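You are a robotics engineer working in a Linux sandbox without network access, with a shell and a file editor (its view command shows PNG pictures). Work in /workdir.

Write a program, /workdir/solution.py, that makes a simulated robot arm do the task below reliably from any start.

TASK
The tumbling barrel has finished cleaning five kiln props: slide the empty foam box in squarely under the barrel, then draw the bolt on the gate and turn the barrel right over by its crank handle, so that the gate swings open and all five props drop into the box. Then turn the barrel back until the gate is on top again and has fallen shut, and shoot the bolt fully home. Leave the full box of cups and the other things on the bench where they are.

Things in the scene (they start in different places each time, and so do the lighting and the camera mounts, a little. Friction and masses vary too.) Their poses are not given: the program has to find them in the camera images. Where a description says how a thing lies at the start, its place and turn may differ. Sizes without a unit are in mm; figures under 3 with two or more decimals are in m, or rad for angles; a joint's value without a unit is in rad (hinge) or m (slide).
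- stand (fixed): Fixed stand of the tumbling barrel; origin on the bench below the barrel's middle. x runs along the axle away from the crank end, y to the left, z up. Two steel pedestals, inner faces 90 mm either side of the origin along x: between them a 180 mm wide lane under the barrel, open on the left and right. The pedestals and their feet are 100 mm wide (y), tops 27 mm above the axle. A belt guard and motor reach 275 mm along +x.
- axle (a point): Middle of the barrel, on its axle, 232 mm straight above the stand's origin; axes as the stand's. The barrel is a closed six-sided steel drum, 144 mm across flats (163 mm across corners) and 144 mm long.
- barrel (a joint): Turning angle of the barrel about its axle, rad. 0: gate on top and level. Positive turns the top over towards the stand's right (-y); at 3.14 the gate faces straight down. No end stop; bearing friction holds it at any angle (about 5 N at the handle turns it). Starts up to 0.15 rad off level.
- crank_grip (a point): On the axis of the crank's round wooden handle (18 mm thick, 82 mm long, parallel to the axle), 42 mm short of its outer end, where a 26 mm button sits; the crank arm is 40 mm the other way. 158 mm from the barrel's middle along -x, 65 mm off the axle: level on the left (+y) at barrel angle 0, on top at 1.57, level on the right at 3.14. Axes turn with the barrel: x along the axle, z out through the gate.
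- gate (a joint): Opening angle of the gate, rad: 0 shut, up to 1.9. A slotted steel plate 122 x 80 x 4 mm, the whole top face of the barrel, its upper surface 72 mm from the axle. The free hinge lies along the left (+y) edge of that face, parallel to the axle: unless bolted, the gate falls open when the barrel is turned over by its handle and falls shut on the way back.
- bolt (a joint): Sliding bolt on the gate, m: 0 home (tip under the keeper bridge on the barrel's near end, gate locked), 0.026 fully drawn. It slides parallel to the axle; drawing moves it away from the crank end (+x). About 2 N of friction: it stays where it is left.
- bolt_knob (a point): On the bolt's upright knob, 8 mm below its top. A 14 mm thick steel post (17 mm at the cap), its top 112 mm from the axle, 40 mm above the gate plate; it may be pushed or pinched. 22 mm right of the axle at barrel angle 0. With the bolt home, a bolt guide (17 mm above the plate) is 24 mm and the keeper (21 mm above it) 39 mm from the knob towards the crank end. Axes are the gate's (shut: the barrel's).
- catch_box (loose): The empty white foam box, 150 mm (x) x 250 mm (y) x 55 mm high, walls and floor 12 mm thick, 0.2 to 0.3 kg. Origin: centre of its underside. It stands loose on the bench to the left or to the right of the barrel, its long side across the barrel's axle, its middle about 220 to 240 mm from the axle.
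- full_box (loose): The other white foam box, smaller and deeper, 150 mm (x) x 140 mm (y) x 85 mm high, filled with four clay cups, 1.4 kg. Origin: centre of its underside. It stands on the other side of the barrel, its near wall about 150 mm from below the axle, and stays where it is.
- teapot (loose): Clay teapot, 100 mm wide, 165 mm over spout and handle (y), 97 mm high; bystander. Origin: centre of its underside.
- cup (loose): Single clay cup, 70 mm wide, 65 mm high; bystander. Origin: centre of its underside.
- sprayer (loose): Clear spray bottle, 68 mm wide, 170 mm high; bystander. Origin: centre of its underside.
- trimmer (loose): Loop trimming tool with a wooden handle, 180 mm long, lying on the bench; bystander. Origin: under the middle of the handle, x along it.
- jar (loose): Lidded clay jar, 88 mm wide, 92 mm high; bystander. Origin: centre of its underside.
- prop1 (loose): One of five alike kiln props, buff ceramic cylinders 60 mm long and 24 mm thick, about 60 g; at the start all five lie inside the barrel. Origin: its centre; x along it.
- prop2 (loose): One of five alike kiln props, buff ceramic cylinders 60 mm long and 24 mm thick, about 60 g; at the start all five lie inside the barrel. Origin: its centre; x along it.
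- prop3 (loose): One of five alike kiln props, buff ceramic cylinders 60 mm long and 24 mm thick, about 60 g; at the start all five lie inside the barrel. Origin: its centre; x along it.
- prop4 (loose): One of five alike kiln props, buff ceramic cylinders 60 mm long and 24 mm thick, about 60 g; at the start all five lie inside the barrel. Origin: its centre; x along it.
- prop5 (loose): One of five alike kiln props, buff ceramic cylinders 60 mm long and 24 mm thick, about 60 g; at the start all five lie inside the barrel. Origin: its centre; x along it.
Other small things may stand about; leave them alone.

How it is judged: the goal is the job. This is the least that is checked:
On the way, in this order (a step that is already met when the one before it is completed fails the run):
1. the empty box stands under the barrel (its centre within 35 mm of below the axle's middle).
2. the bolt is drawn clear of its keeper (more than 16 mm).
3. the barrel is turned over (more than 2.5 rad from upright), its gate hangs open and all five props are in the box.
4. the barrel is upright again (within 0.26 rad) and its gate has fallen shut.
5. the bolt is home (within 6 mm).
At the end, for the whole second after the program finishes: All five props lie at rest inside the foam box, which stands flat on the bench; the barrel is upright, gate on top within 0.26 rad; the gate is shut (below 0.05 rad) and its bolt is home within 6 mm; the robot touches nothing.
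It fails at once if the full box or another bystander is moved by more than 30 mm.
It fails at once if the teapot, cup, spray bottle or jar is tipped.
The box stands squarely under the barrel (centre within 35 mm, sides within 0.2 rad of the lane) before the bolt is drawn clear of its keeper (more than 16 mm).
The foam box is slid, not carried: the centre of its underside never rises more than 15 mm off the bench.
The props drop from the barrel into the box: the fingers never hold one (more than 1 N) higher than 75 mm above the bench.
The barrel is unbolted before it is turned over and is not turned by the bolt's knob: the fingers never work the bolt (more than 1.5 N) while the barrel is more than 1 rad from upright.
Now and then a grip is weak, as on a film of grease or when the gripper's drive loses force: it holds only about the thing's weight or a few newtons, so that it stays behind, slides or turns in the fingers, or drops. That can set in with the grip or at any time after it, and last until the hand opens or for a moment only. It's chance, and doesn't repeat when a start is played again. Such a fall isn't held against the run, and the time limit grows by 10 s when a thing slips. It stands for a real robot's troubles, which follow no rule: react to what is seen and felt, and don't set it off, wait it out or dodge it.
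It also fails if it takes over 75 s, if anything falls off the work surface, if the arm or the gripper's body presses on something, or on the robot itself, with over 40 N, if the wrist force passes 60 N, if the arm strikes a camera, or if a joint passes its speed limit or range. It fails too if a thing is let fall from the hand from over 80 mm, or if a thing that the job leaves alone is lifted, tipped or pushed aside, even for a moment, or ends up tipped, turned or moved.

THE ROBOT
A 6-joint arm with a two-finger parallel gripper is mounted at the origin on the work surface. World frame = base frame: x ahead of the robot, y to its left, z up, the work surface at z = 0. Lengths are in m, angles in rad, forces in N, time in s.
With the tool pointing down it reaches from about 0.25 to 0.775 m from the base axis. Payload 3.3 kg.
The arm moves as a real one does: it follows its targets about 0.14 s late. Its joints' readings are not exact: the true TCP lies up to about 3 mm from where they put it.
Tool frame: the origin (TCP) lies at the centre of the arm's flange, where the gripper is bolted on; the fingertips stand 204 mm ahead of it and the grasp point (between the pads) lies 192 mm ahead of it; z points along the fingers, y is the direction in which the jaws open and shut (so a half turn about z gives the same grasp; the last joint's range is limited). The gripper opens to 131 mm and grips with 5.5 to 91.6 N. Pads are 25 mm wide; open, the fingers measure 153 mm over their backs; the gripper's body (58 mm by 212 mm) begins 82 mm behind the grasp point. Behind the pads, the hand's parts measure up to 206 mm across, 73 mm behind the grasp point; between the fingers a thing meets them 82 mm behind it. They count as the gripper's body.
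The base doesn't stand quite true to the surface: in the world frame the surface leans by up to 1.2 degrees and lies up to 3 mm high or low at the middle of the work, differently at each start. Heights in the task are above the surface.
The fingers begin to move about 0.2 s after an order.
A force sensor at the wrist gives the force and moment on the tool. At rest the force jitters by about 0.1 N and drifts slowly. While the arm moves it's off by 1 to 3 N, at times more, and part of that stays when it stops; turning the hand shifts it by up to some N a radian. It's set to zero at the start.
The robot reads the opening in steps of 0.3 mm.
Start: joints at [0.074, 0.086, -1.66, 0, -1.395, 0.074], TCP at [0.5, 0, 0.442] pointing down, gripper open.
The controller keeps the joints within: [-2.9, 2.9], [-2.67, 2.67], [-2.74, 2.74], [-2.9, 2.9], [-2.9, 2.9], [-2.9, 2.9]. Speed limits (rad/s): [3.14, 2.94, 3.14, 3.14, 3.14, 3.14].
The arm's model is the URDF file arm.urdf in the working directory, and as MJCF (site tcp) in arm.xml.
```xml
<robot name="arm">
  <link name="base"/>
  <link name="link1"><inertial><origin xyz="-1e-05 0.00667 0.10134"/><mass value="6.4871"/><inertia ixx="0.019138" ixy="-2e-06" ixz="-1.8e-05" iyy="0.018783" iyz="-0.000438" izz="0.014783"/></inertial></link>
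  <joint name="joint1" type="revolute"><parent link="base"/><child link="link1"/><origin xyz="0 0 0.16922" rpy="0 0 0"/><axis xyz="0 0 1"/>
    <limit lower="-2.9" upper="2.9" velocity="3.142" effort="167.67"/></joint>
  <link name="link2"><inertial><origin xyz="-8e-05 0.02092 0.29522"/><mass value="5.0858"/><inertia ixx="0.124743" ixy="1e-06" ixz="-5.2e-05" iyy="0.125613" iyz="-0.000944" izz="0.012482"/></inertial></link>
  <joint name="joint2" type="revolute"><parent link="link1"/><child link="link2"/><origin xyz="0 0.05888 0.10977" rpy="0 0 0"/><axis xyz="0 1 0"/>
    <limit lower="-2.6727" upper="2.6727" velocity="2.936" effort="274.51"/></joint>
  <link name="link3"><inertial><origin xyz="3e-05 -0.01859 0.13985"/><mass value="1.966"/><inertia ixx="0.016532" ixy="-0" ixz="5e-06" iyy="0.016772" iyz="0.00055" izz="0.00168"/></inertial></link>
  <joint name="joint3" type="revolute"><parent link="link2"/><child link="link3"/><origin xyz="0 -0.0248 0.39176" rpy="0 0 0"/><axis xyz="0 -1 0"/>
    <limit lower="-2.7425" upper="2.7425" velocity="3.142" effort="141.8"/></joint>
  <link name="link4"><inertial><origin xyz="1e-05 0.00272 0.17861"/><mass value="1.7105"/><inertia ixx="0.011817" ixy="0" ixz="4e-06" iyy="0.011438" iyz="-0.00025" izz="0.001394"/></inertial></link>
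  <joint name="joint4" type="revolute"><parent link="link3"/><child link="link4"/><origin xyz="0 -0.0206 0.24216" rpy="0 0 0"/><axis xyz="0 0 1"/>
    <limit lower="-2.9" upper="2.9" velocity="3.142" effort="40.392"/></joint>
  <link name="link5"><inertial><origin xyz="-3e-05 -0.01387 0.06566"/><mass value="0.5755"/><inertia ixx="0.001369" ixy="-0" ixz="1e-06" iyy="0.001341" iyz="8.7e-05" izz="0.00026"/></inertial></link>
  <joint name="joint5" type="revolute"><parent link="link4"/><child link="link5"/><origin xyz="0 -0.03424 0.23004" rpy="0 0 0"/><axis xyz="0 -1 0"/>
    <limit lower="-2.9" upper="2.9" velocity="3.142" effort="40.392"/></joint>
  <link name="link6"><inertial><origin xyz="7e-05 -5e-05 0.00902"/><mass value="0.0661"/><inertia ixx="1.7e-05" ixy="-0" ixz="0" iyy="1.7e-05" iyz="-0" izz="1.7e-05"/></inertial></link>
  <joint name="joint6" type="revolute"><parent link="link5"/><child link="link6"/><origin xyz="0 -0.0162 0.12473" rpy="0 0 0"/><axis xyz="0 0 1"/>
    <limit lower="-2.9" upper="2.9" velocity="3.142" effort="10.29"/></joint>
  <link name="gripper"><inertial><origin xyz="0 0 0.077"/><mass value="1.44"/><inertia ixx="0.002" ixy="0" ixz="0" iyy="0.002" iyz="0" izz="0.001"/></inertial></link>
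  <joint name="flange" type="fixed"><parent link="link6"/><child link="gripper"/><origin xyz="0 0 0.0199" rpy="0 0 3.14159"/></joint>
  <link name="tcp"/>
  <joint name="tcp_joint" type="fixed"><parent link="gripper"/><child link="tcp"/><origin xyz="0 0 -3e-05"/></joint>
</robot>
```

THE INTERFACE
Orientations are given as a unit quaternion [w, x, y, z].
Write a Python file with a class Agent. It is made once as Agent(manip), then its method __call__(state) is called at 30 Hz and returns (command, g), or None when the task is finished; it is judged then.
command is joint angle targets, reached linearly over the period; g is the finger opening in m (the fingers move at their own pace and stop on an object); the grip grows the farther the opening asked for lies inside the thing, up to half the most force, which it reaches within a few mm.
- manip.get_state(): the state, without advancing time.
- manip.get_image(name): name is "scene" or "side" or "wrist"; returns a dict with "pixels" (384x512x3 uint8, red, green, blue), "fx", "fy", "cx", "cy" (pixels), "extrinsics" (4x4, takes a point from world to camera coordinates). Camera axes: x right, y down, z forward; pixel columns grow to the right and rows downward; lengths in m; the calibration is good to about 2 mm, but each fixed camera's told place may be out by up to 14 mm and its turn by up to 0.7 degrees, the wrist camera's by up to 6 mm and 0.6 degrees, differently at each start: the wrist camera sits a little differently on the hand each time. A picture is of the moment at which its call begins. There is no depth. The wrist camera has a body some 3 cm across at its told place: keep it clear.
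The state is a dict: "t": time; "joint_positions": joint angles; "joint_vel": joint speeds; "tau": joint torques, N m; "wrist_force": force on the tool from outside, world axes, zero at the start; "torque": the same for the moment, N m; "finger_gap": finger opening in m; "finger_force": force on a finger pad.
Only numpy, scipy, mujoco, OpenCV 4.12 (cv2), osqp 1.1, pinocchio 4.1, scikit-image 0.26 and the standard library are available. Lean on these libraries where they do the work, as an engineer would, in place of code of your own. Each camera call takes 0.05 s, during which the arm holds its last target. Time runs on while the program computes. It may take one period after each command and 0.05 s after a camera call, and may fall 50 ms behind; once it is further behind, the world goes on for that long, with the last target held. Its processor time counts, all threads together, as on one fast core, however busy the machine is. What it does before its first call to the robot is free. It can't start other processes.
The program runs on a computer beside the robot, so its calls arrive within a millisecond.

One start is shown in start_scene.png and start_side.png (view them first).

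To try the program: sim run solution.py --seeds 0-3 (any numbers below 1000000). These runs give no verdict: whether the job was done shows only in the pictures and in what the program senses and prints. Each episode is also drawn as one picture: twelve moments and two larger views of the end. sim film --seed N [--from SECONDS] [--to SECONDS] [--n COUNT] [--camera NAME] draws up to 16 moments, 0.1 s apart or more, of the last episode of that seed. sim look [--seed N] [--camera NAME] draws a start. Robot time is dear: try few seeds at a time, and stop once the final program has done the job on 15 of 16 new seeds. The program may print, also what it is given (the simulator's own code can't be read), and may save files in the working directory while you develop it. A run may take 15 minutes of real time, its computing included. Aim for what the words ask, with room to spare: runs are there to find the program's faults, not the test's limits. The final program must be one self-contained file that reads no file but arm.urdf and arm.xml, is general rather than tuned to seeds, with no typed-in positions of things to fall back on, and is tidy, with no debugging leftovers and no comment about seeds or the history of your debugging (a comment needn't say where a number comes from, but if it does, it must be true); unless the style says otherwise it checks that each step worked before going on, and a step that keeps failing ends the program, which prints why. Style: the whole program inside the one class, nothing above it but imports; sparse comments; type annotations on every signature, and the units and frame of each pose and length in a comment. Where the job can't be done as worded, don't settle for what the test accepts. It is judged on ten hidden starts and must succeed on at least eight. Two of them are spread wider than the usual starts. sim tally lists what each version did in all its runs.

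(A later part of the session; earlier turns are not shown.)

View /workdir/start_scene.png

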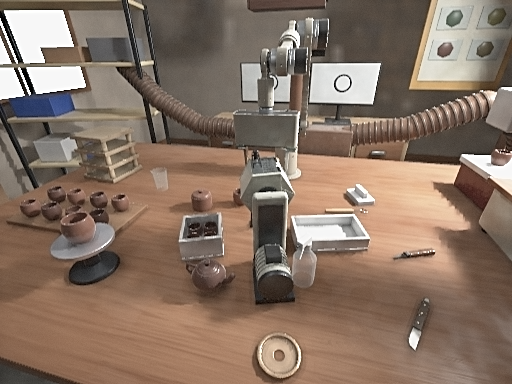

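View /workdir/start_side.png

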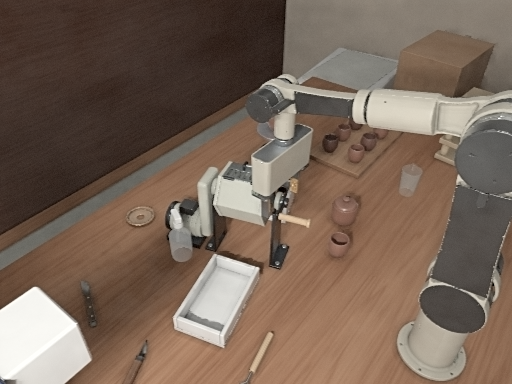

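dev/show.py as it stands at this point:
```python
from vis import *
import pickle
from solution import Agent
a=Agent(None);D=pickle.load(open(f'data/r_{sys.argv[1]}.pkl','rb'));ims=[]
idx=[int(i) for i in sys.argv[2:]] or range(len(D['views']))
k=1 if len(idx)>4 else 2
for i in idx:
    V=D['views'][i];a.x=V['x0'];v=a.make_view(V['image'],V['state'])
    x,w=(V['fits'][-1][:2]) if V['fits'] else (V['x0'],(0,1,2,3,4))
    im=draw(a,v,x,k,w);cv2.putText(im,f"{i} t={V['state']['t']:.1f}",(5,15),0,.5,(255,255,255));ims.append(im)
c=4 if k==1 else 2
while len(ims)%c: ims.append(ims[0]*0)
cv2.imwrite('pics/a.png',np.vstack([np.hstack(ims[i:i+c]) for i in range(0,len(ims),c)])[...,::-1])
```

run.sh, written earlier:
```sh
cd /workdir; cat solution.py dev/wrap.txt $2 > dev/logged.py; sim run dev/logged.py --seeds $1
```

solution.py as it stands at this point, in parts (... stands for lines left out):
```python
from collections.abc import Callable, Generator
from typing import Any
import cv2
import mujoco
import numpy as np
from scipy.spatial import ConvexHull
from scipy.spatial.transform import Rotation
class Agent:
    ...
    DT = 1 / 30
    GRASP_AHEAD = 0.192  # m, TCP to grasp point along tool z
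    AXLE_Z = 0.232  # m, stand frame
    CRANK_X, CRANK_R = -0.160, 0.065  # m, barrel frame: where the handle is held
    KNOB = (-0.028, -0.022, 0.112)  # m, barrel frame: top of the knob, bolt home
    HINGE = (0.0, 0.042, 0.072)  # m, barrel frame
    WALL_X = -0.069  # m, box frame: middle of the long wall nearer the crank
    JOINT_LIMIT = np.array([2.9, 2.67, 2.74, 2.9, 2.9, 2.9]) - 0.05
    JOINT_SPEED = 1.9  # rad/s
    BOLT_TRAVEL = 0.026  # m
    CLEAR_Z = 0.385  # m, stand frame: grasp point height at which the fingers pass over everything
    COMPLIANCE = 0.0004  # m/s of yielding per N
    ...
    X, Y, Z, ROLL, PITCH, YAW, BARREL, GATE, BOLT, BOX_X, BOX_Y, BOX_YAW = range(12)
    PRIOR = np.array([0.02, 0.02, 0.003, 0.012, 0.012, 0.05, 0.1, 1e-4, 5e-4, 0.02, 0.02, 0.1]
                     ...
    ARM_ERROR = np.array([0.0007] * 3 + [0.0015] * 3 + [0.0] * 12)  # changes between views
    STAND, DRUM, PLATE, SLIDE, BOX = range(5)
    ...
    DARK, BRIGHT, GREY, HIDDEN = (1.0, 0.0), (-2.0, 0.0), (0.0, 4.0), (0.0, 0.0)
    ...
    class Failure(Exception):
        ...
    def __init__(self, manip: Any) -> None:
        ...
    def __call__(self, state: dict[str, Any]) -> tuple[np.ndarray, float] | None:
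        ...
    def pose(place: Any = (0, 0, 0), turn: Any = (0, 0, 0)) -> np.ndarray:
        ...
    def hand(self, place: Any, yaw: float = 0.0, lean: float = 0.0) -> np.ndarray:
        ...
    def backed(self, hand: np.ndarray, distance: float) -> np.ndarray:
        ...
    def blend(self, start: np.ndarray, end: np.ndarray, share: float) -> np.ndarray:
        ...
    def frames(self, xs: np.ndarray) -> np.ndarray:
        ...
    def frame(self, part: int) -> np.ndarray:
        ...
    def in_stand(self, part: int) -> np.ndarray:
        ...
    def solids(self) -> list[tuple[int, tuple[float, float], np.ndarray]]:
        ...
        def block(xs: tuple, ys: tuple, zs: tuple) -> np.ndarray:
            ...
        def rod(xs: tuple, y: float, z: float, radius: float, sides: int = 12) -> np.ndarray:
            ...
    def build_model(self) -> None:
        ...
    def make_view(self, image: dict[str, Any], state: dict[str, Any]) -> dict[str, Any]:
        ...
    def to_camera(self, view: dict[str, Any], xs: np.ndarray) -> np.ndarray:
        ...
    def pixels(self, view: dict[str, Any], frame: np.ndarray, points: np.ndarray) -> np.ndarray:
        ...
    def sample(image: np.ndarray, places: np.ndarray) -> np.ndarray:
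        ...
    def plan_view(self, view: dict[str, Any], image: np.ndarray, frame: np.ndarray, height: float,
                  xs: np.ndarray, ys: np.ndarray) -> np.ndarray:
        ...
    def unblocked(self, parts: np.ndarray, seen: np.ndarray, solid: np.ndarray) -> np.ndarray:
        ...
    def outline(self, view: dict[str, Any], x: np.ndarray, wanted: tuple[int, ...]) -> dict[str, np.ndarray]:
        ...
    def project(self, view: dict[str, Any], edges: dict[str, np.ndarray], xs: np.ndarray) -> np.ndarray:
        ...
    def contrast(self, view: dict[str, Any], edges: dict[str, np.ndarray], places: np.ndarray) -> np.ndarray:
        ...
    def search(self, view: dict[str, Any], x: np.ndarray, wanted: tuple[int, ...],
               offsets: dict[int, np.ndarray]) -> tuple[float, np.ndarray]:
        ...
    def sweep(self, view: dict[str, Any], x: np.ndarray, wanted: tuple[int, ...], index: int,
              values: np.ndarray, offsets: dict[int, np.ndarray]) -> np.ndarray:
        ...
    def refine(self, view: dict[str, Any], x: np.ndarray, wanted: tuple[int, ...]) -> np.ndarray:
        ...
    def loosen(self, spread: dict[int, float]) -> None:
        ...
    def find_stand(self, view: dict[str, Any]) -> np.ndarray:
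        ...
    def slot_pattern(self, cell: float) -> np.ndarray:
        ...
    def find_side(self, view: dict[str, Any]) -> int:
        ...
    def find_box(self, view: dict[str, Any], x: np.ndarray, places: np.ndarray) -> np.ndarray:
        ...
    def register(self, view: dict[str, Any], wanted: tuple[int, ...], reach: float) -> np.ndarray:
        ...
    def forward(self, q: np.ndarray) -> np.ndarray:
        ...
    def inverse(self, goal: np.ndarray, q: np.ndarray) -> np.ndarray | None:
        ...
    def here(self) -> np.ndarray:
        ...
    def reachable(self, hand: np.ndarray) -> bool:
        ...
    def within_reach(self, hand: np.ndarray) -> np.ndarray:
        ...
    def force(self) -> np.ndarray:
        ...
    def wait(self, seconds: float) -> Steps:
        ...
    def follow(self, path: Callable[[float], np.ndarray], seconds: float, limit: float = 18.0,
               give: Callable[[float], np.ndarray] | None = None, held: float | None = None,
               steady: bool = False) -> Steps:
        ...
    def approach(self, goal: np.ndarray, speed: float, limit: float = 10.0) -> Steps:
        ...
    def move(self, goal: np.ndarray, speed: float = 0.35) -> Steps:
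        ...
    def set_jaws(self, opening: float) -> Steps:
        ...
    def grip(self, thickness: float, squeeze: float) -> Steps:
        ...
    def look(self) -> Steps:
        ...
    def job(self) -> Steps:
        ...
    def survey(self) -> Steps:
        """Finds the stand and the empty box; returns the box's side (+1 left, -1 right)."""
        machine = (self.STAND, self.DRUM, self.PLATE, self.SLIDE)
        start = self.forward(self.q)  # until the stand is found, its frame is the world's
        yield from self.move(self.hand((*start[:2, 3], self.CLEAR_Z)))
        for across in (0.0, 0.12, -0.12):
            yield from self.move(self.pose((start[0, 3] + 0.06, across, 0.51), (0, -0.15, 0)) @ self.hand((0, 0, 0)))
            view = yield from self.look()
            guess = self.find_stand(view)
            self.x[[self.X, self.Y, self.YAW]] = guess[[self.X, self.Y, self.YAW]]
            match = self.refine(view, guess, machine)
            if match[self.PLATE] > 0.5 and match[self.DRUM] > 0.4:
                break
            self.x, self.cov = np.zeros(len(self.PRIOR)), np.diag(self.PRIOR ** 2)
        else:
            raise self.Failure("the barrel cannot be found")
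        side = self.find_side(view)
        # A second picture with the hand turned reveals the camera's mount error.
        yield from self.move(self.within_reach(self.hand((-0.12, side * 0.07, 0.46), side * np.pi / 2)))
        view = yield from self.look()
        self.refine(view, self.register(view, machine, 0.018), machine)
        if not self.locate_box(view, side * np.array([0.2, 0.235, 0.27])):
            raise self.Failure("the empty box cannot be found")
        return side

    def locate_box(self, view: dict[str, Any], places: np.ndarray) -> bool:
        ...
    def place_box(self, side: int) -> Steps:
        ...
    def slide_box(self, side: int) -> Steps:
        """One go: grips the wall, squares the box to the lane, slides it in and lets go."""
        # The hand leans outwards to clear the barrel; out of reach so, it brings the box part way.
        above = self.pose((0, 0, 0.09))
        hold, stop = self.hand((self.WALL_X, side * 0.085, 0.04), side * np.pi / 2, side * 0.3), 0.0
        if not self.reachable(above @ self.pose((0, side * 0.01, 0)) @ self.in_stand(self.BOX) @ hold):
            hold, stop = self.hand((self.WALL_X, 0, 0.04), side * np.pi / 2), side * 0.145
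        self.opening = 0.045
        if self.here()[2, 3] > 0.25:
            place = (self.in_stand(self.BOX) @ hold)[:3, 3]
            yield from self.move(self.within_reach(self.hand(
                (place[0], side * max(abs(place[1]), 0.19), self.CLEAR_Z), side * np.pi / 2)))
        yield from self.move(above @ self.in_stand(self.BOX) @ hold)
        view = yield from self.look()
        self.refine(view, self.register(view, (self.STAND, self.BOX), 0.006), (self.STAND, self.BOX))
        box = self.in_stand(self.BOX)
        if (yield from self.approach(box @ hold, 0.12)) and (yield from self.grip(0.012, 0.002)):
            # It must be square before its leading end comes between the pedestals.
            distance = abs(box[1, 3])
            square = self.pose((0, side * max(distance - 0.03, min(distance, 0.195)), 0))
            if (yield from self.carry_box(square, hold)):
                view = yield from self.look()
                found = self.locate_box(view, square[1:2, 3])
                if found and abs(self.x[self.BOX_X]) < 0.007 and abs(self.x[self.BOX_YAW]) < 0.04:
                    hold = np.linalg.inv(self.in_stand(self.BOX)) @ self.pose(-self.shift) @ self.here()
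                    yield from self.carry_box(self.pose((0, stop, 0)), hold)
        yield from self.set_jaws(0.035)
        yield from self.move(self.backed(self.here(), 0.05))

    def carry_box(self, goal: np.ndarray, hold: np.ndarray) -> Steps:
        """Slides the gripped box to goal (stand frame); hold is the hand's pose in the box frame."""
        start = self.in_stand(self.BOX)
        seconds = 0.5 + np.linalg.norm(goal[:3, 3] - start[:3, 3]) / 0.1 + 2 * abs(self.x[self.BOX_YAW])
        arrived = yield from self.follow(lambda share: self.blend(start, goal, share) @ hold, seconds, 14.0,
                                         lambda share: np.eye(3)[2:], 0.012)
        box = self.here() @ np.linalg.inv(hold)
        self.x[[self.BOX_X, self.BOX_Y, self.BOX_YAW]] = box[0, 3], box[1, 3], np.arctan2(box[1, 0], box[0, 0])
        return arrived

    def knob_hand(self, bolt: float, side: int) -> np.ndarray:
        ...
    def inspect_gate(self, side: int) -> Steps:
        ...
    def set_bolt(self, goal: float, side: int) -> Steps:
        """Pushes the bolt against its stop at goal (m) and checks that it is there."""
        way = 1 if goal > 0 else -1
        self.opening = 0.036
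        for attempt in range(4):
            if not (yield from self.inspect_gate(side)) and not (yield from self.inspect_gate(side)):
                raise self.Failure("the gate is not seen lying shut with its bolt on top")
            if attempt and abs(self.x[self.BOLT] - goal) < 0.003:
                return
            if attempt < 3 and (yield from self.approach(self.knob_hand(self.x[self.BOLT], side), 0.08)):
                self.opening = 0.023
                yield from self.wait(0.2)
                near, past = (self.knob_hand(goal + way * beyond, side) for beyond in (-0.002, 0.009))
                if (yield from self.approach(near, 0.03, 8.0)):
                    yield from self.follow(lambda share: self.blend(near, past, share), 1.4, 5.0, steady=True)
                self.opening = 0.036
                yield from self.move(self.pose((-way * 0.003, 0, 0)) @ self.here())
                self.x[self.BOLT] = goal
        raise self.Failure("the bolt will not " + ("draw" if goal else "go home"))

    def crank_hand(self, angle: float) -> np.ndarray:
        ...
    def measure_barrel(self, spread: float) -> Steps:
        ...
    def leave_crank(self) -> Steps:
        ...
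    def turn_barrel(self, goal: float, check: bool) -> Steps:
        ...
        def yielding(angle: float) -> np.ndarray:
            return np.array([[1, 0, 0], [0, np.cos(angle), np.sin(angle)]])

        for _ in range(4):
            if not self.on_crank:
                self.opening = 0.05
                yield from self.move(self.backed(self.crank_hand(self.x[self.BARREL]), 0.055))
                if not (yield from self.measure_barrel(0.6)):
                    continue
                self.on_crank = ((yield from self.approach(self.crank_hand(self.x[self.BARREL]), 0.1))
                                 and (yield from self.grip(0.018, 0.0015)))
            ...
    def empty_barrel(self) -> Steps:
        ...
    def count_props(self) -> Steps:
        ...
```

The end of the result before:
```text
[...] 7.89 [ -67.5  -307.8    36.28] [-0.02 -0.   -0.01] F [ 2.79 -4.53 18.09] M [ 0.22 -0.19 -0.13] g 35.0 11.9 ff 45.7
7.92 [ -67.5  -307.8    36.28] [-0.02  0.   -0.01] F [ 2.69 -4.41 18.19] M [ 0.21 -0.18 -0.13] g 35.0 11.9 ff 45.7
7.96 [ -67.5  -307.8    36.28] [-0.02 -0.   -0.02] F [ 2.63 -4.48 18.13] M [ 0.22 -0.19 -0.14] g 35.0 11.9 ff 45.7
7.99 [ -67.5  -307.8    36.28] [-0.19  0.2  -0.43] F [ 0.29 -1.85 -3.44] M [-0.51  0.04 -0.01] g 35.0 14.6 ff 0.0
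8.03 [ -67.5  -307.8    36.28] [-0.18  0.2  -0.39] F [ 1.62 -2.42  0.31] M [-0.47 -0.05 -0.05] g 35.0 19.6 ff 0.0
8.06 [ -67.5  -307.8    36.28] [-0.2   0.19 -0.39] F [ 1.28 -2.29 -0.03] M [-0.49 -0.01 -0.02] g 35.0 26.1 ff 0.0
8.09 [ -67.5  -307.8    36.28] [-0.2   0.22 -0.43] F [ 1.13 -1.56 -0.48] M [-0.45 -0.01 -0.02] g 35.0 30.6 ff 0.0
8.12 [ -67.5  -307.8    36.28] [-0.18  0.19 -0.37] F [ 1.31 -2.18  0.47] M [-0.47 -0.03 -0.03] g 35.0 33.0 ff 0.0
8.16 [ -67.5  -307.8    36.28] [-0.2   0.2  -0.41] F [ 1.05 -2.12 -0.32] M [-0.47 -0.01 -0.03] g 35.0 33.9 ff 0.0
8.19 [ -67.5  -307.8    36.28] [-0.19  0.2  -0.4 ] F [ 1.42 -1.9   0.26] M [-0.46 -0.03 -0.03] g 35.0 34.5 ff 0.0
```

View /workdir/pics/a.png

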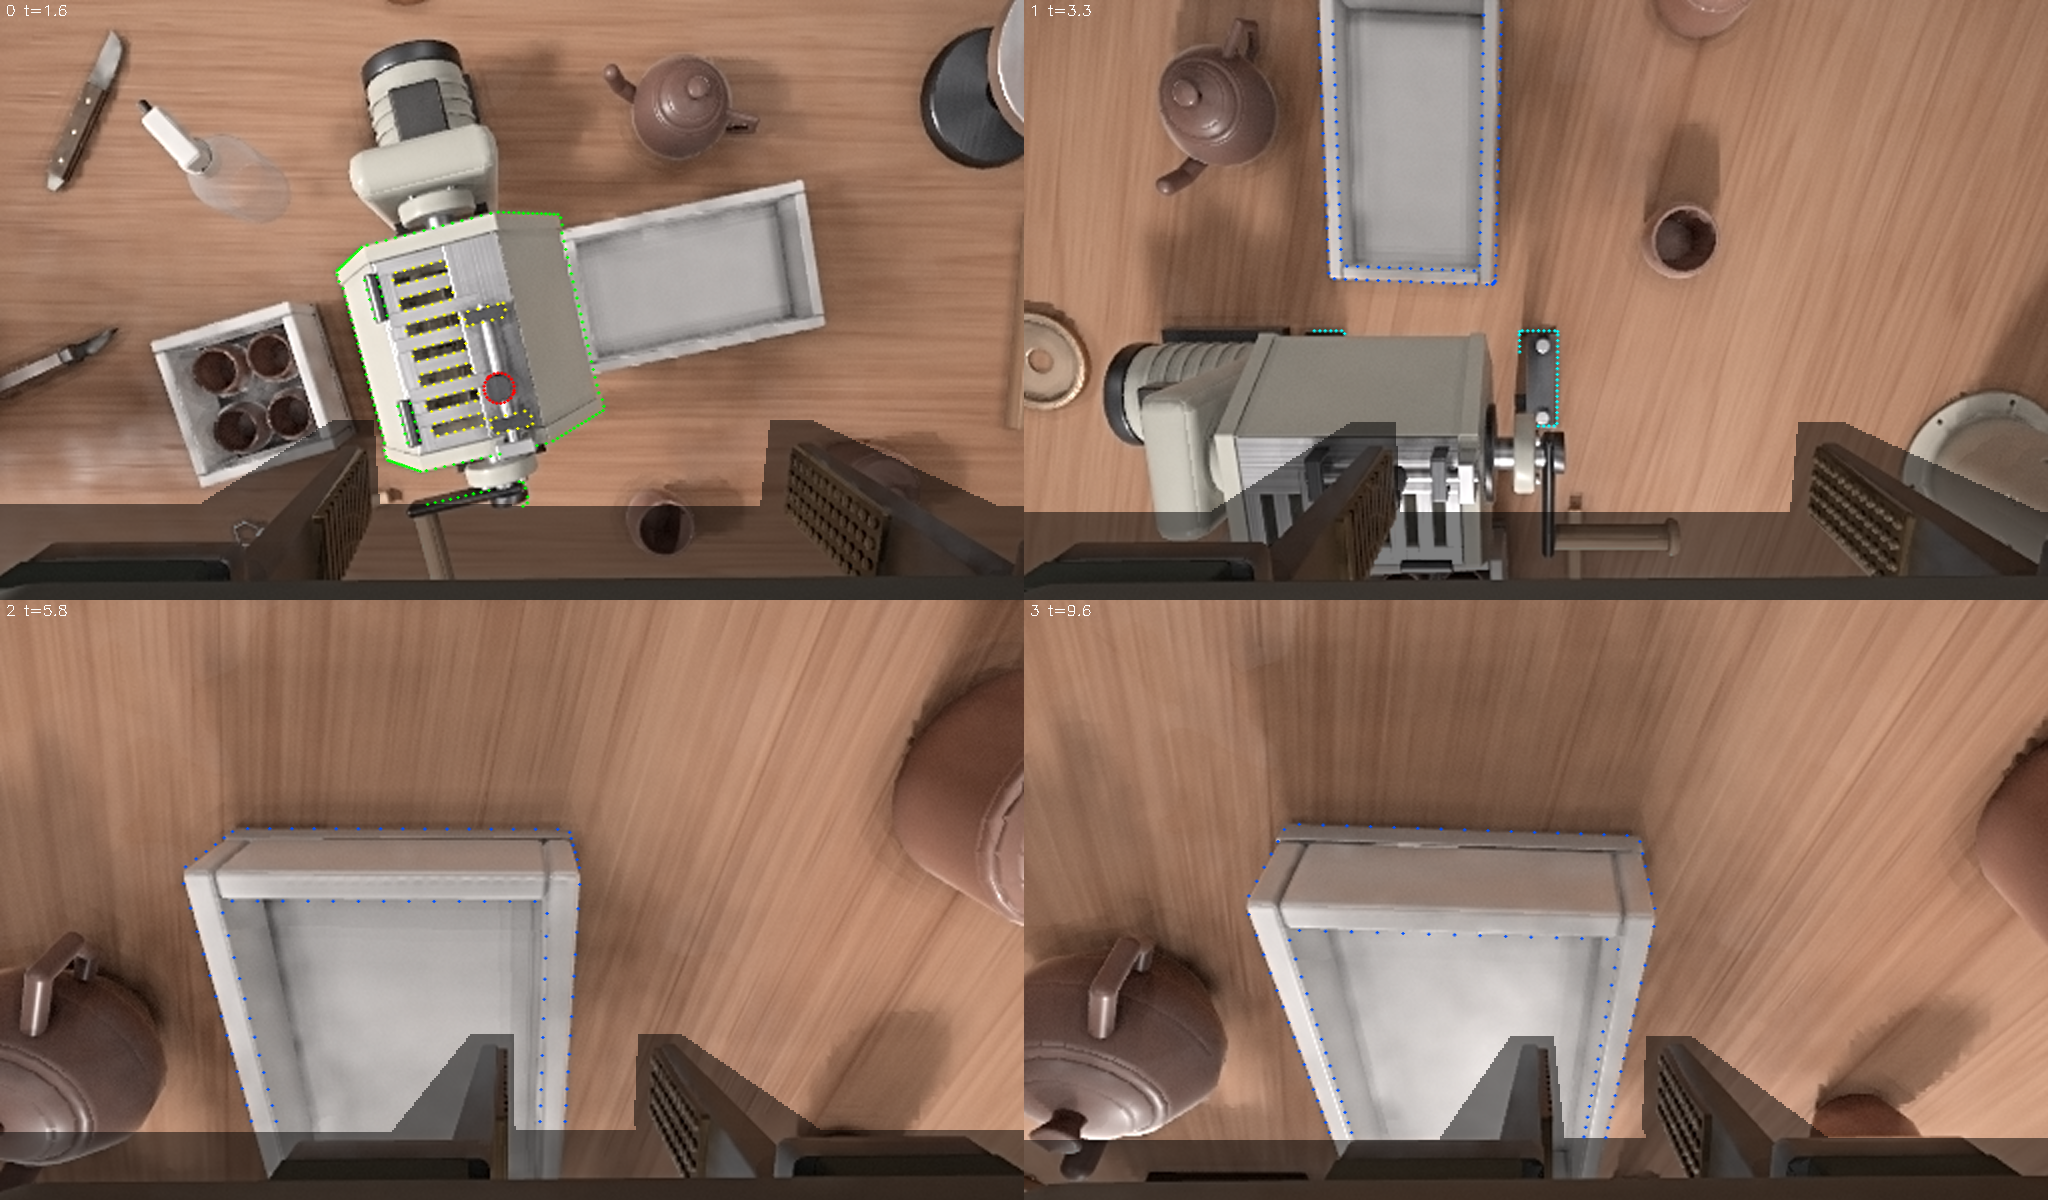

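```bash
cd /workdir; python - <<'E'
s=open('solution.py').read()
s=s.replace("0.51), (0, -0.15, 0))","0.50), (0, -0.06, 0))").replace("start[0, 3] + 0.06","start[0, 3] + 0.05").replace("(-0.12, side * 0.07, 0.46)","(-0.1, side * 0.02, 0.46)")
s=s.replace("self.grip(0.012, 0.002)):\n","self.grip(0.012, 0.0004)):\n            yield from self.move(self.pose((0, 0, 0.001)) @ self.here())  # so as not to press it into the bench\n            hold = np.linalg.inv(box) @ self.here()\n")
s=s.replace("self.grip(0.018, 0.0015)","self.grip(0.018, 0.0004)")
s=s.replace("(-0.002, 0.009))","(-0.0025, 0.008))").replace("past, share), 1.4, 5.0","past, share), 2.1, 5.0")
s=s.replace("seconds, 14.0,","seconds, 18.0,")
open('solution.py','w').write(s)
E
bash dev/run.sh 0; cat data/r_b58e9ad0.txt;  python dev/show.py b58e9ad0
```

View /workdir/pics/a.png

```text
seed 0: ran (58.56 s, 0.36 s of it while the program computed)
  peaks (forces smoothed over 0.04 s; joint_speed as a share of its limit): {'wrist_N': 40.33, 'joint_speed': 0.57}
  printed:
     18.0 move 1.8s ok=False to [ 0.0027 -0.0142  0.3431] dF 4.5 shift [0.     0.     1.4467] gap 0.0232 ff 3.4
     24.7 move 1.5s ok=False to [-0.1596  0.0536  0.2638] dF 27.6 shift [1.1874 1.173  1.0068] gap 0.0178 ff 13.6
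     54.5 move 1.7s ok=False to [-0.0325 -0.0235  0.3416] dF 4.7 shift [-0.4584  0.0634 -0.0115] gap 0.0232 ff 3.4
    Done at 57.2 s.
    tag b58e9ad0 [ 0.5978  0.0527  0.0025  0.0143  0.0028  0.2457  0.0164  0.     -0.0005 -0.0001 -0.0058  0.0089]
seed 0 drawn, picture: /workdir/pics/film_7_0.png
1 run
  0.0 move 0.8s ok=True to [0.4998 0.     0.385 ] dF 3.1 shift [0. 0. 0.] gap 0.1310 ff 0.0
  0.8 move 0.7s ok=True to [ 0.5498 -0.      0.5   ] dF 4.8 shift [0. 0. 0.] gap 0.1310 ff 0.0
  1.6 view0 match [0.   0.72 0.94 1.   0.  ] x [ 0.5968  0.0505  0.0023  0.0007 -0.005   0.2374 -0.0448  0.      0.0001 -0.     -0.     -0.    ] cam [ 0.0596  0.6948 -3.8089  1.159  -0.3345 -0.0261]
  1.6 move 1.6s ok=True to [-0.1  -0.02  0.46] dF 3.2 shift [0. 0. 0.] gap 0.1310 ff 0.0
  3.3 view1 match [0.89 0.55 0.87 0.68 0.  ] x [ 0.6013  0.0519  0.0022  0.0053 -0.0067  0.2395 -0.0549  0.     -0.0001 -0.     -0.     -0.    ] cam [ 2.0866  3.2254 -3.1108 -2.333  -4.3963 -1.5391]
  3.3 view1 match [0.89 0.   0.   0.   0.97] x [ 0.6011  0.0519  0.0022  0.0055 -0.0067  0.2395 -0.055   0.     -0.0001  0.0051 -0.2271 -0.0392] cam [ 2.072   3.2449 -3.105  -2.2707 -4.3536 -1.5254]
  3.3 move 1.5s ok=True to [-0.0672 -0.3093  0.385 ] dF 3.6 shift [0. 0. 0.] gap 0.0451 ff 0.0
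  4.8 move 1.1s ok=True to [-0.0672 -0.3093  0.13  ] dF 3.5 shift [0. 0. 0.] gap 0.0451 ff 0.0
  6.0 view2 match [0.   0.   0.   0.   0.86] x [ 0.6014  0.0526 -0.0009  0.0121 -0.0057  0.2436 -0.0595  0.     -0.0001  0.0053 -0.228  -0.0383] cam [ 2.0184  3.3347 -5.1747 -2.9841 -4.092   1.8583]
  6.0 move 1.2s ok=True to [-0.0669 -0.3103  0.04  ] dF 1.8 shift [0. 0. 0.] gap 0.0451 ff 0.0
  7.8 move 0.4s ok=True to [-0.0669 -0.3103  0.041 ] dF 2.4 shift [0. 0. 0.] gap 0.0119 ff 15.5
  8.2 move 1.0s ok=True to [-0.069  -0.283   0.0425] dF 10.7 shift [0.     0.     1.5068] gap 0.0119 ff 15.1
  9.2 view3 match [0.   0.   0.   0.   0.78] x [ 0.6014  0.0526 -0.0006  0.0125 -0.0056  0.2436 -0.0598  0.     -0.0001 -0.0013 -0.1969 -0.0005] cam [ 2.0193  3.2719 -5.1007 -3.1188 -4.0963  1.8261]
  9.2 move 2.7s ok=True to [-0.0677 -0.0861  0.0422] dF 1.9 shift [0.     0.     1.4467] gap 0.0119 ff 15.1
 12.4 move 0.5s ok=True to [-0.0677 -0.1009  0.0899] dF 3.3 shift [0.     0.     1.4467] gap 0.0350 ff 0.0
 12.9 move 0.5s ok=True to [-0.05 -0.11  0.13] dF 4.4 shift [0.     0.     1.4467] gap 0.0350 ff 0.0
 13.5 view4 match [0.9  0.   0.   0.   0.72] x [ 0.5994  0.0544  0.0017  0.0129 -0.0021  0.2456 -0.0624  0.     -0.0002  0.0024 -0.0026  0.0038] cam [ 2.9958  2.6397 -3.1549 -3.8622 -6.6462  4.4344]
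 13.5 move 1.2s ok=True to [-0.1   -0.16   0.385] dF 3.2 shift [0.     0.     1.4467] gap 0.0350 ff 0.0
 14.7 move 0.9s ok=True to [-0.0282  0.0099  0.3832] dF 4.2 shift [0.     0.     1.4467] gap 0.0359 ff 0.0
 15.7 view5 match [0.   0.6  0.93 0.82 0.  ] x [ 0.5995  0.0541  0.0022  0.0135 -0.0021  0.2458 -0.0713  0.     -0.0001  0.0023 -0.0026  0.0038] cam [ 3.0691  2.5286 -2.9855 -3.8382 -6.8419  4.4671]
 15.7 move 1.0s ok=True to [-0.0281 -0.0141  0.3433] dF 1.9 shift [0.     0.     1.4467] gap 0.0359 ff 0.0
 16.9 move 1.2s ok=True to [-0.0045 -0.0141  0.3433] dF 3.7 shift [0.     0.     1.4467] gap 0.0232 ff 0.9
 18.0 move 1.8s ok=False to [ 0.0027 -0.0142  0.3431] dF 4.5 shift [0.     0.     1.4467] gap 0.0232 ff 3.4
 19.8 move 0.4s ok=True to [-0.0003 -0.0142  0.3431] dF 7.4 shift [0.     0.     1.4467] gap 0.0353 ff 0.0
 20.2 move 0.5s ok=True to [-0.002   0.0109  0.3833] dF 2.0 shift [0.     0.     1.4467] gap 0.0359 ff 0.0
 20.8 view6 match [0.   0.63 0.92 0.71 0.  ] x [ 0.5996  0.0543  0.0021  0.0135 -0.0026  0.2454 -0.0714  0.      0.026   0.0023 -0.0026  0.0041] cam [ 3.1767  2.5483 -2.9805 -3.8271 -7.1057  4.6537]
 20.8 move 1.6s ok=True to [-0.16   0.06   0.385] dF 3.4 shift [0.     0.     1.4467] gap 0.0359 ff 0.0
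 22.4 move 0.7s ok=True to [-0.16    0.0985  0.2643] dF 6.2 shift [0.     0.     1.4467] gap 0.0499 ff 0.0
 23.2 view7 match [0.7  0.43 0.   0.   0.  ] x [ 0.5994  0.0541  0.0037  0.0109  0.0036  0.2435 -0.0782  0.      0.0259  0.0025 -0.0026  0.0049] cam [ 4.3575  0.9179 -1.7239 -6.7838 -8.8232  2.1462]
 23.2 move 0.9s ok=True to [-0.16    0.0614  0.2232] dF 2.0 shift [0.     0.     1.4467] gap 0.0499 ff 0.0
 24.7 move 1.5s ok=False to [-0.1596  0.0536  0.2638] dF 27.6 shift [1.1874 1.173  1.0068] gap 0.0178 ff 13.6
 26.7 move 0.5s ok=True to [-0.1594  0.0745  0.3147] dF 2.5 shift [1.1874 1.173  1.0068] gap 0.0499 ff 0.0
 27.3 move 0.4s ok=True to [-0.16    0.0685  0.3204] dF 1.9 shift [1.1874 1.173  1.0068] gap 0.0499 ff 0.0
 27.8 view8 match [0.72 0.36 0.   0.   0.  ] x [ 0.5987  0.0535  0.0042  0.0139  0.0022  0.2416  0.8135 -0.      0.0259  0.0025 -0.0026  0.0054] cam [ 4.5934  1.4343 -2.0972 -6.2084 -9.2155  2.297 ]
 27.8 move 0.9s ok=True to [-0.16    0.043   0.2745] dF 1.8 shift [1.1874 1.173  1.0068] gap 0.0499 ff 0.0
 29.3 move 3.0s ok=True to [-0.1598 -0.0613  0.2336] dF 25.8 shift [0.2236 0.4498 5.4282] gap 0.0178 ff 10.2
 32.4 view9 match [0.65 0.28 0.   0.   0.  ] x [ 0.5991  0.0534  0.0023  0.0121  0.0063  0.2458  3.1008  1.5708  0.0259  0.0024 -0.0023  0.0059] cam [  5.667    1.4774  -3.0545  -6.862  -11.6743   6.3933]
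 33.0 move 0.5s ok=True to [-0.1617 -0.0963  0.2766] dF 2.9 shift [0.2236 0.4498 5.4282] gap 0.0499 ff 0.0
 33.5 move 0.4s ok=True to [-0.16   -0.0967  0.2733] dF 2.3 shift [0.2236 0.4498 5.4282] gap 0.0499 ff 0.0
 34.0 view10 match [0.38 0.38 0.   0.   0.  ] x [ 0.6006  0.0539  0.0034  0.0087  0.0099  0.2462  2.9827  1.53    0.0259  0.0024 -0.0023  0.006 ] cam [  5.7907   1.6208  -3.2066  -6.5413 -12.1662   7.0295]
 34.0 move 0.9s ok=True to [-0.16   -0.0612  0.2383] dF 1.4 shift [0.2236 0.4498 5.4282] gap 0.0499 ff 0.0
 35.5 move 0.7s ok=True to [-0.16   -0.0646  0.2284] dF 13.3 shift [ 0.     -2.798   0.2298] gap 0.0178 ff 9.9
 36.2 view11 match [0.54 0.44 0.   0.   0.  ] x [ 0.6003  0.0535  0.0037  0.0067  0.0126  0.2477  3.0956  1.5708  0.0259  0.0023 -0.0023  0.006 ] cam [  5.8375   1.5362  -3.2764  -6.7414 -12.39     7.6271]
 36.2 move 0.9s ok=True to [-0.1598 -0.0616  0.2096] dF 12.5 shift [ 0.157  -3.2561  0.1782] gap 0.0178 ff 9.7
 37.2 move 1.2s ok=True to [-0.1598 -0.06    0.2501] dF 18.9 shift [ 0.2416 -1.5197  0.123 ] gap 0.0178 ff 10.0
 38.4 move 1.0s ok=True to [-0.1598 -0.0641  0.219 ] dF 13.4 shift [ 0.1629 -3.331   0.3162] gap 0.0178 ff 9.8
 39.4 move 4.0s ok=True to [-0.1623  0.0604  0.2295] dF 20.0 shift [-2.2506 -1.3566  1.2781] gap 0.0178 ff 11.2
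 43.5 view12 match [0.89 0.54 0.   0.   0.  ] x [ 0.5993  0.0537  0.0036  0.0072  0.0167  0.245   0.1403 -0.      0.0259  0.0024 -0.0022  0.0059] cam [  5.7881   1.7175  -3.5388  -6.7625 -11.5774   5.8172]
 44.1 move 0.5s ok=True to [-0.1627  0.0956  0.2707] dF 3.7 shift [-2.2506 -1.3566  1.2781] gap 0.0499 ff 0.0
 44.6 move 0.4s ok=True to [-0.16    0.0944  0.2811] dF 3.1 shift [-2.2506 -1.3566  1.2781] gap 0.0499 ff 0.0
 45.1 view13 match [0.91 0.39 0.   0.   0.  ] x [ 0.5982  0.054   0.003   0.008   0.0137  0.2439  0.0728  0.      0.0259  0.0024 -0.0022  0.006 ] cam [  5.7865   1.5692  -3.521   -7.1021 -11.7928   6.0435]
 45.1 move 1.0s ok=True to [-0.16    0.0617  0.2328] dF 1.8 shift [-2.2506 -1.3566  1.2781] gap 0.0499 ff 0.0
 46.7 move 0.6s ok=True to [-0.1605  0.0618  0.2282] dF 13.3 shift [-0.4584  0.0634 -0.0115] gap 0.0178 ff 12.0
 47.4 view14 match [0.87 0.53 0.   0.   0.  ] x [ 0.5988  0.0539  0.0026  0.0081  0.0141  0.2446 -0.0272  0.      0.0259  0.0024 -0.0022  0.006 ] cam [  5.7614   1.5417  -3.5048  -7.1509 -11.7828   6.0469]
 48.0 move 0.5s ok=True to [-0.161   0.098   0.2703] dF 3.3 shift [-0.4584  0.0634 -0.0115] gap 0.0499 ff 0.0
 48.5 move 0.7s ok=True to [-0.07   0.175  0.22 ] dF 4.6 shift [-0.4584  0.0634 -0.0115] gap 0.0499 ff 0.0
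 49.4 view15 match [0.85 0.   0.   0.   0.86] x [ 0.5995  0.0537  0.0013  0.0072  0.0129  0.2431 -0.0224 -0.      0.0259 -0.0005 -0.006   0.0103] cam [  5.9301   1.6252  -3.4267  -6.8422 -12.2699   5.9104]
 49.4 move 1.3s ok=True to [-0.1    0.14   0.385] dF 3.4 shift [-0.4584  0.0634 -0.0115] gap 0.0499 ff 0.0
 50.7 move 1.4s ok=True to [-0.0021 -0.0445  0.3825] dF 3.9 shift [-0.4584  0.0634 -0.0115] gap 0.0359 ff 0.0
 52.2 view16 match [0.   0.67 0.89 0.71 0.  ] x [ 0.5976  0.0526  0.002   0.0137  0.0038  0.2451  0.0139  0.      0.0257 -0.0001 -0.0058  0.0091] cam [ 4.7328  0.6333 -3.5259 -8.3518 -9.9923  5.3673]
 52.2 move 1.0s ok=True to [-0.0023 -0.0235  0.3417] dF 1.6 shift [-0.4584  0.0634 -0.0115] gap 0.0359 ff 0.0
 53.4 move 1.1s ok=True to [-0.0255 -0.0235  0.3417] dF 3.1 shift [-0.4584  0.0634 -0.0115] gap 0.0232 ff 0.9
 54.5 move 1.7s ok=False to [-0.0325 -0.0235  0.3416] dF 4.7 shift [-0.4584  0.0634 -0.0115] gap 0.0232 ff 3.4
 56.2 move 0.4s ok=True to [-0.0295 -0.0235  0.3416] dF 7.3 shift [-0.4584  0.0634 -0.0115] gap 0.0353 ff 0.0
 56.6 move 0.5s ok=True to [-0.028  -0.0485  0.3817] dF 3.0 shift [-0.4584  0.0634 -0.0115] gap 0.0359 ff 0.0
 57.2 view17 match [0.   0.61 0.84 0.75 0.  ] x [ 0.5978  0.0527  0.0025  0.0143  0.0028  0.2457  0.0164  0.     -0.0005 -0.0001 -0.0058  0.0089] cam [ 4.6553  0.6125 -3.5355 -8.5048 -9.6737  5.3338]
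```

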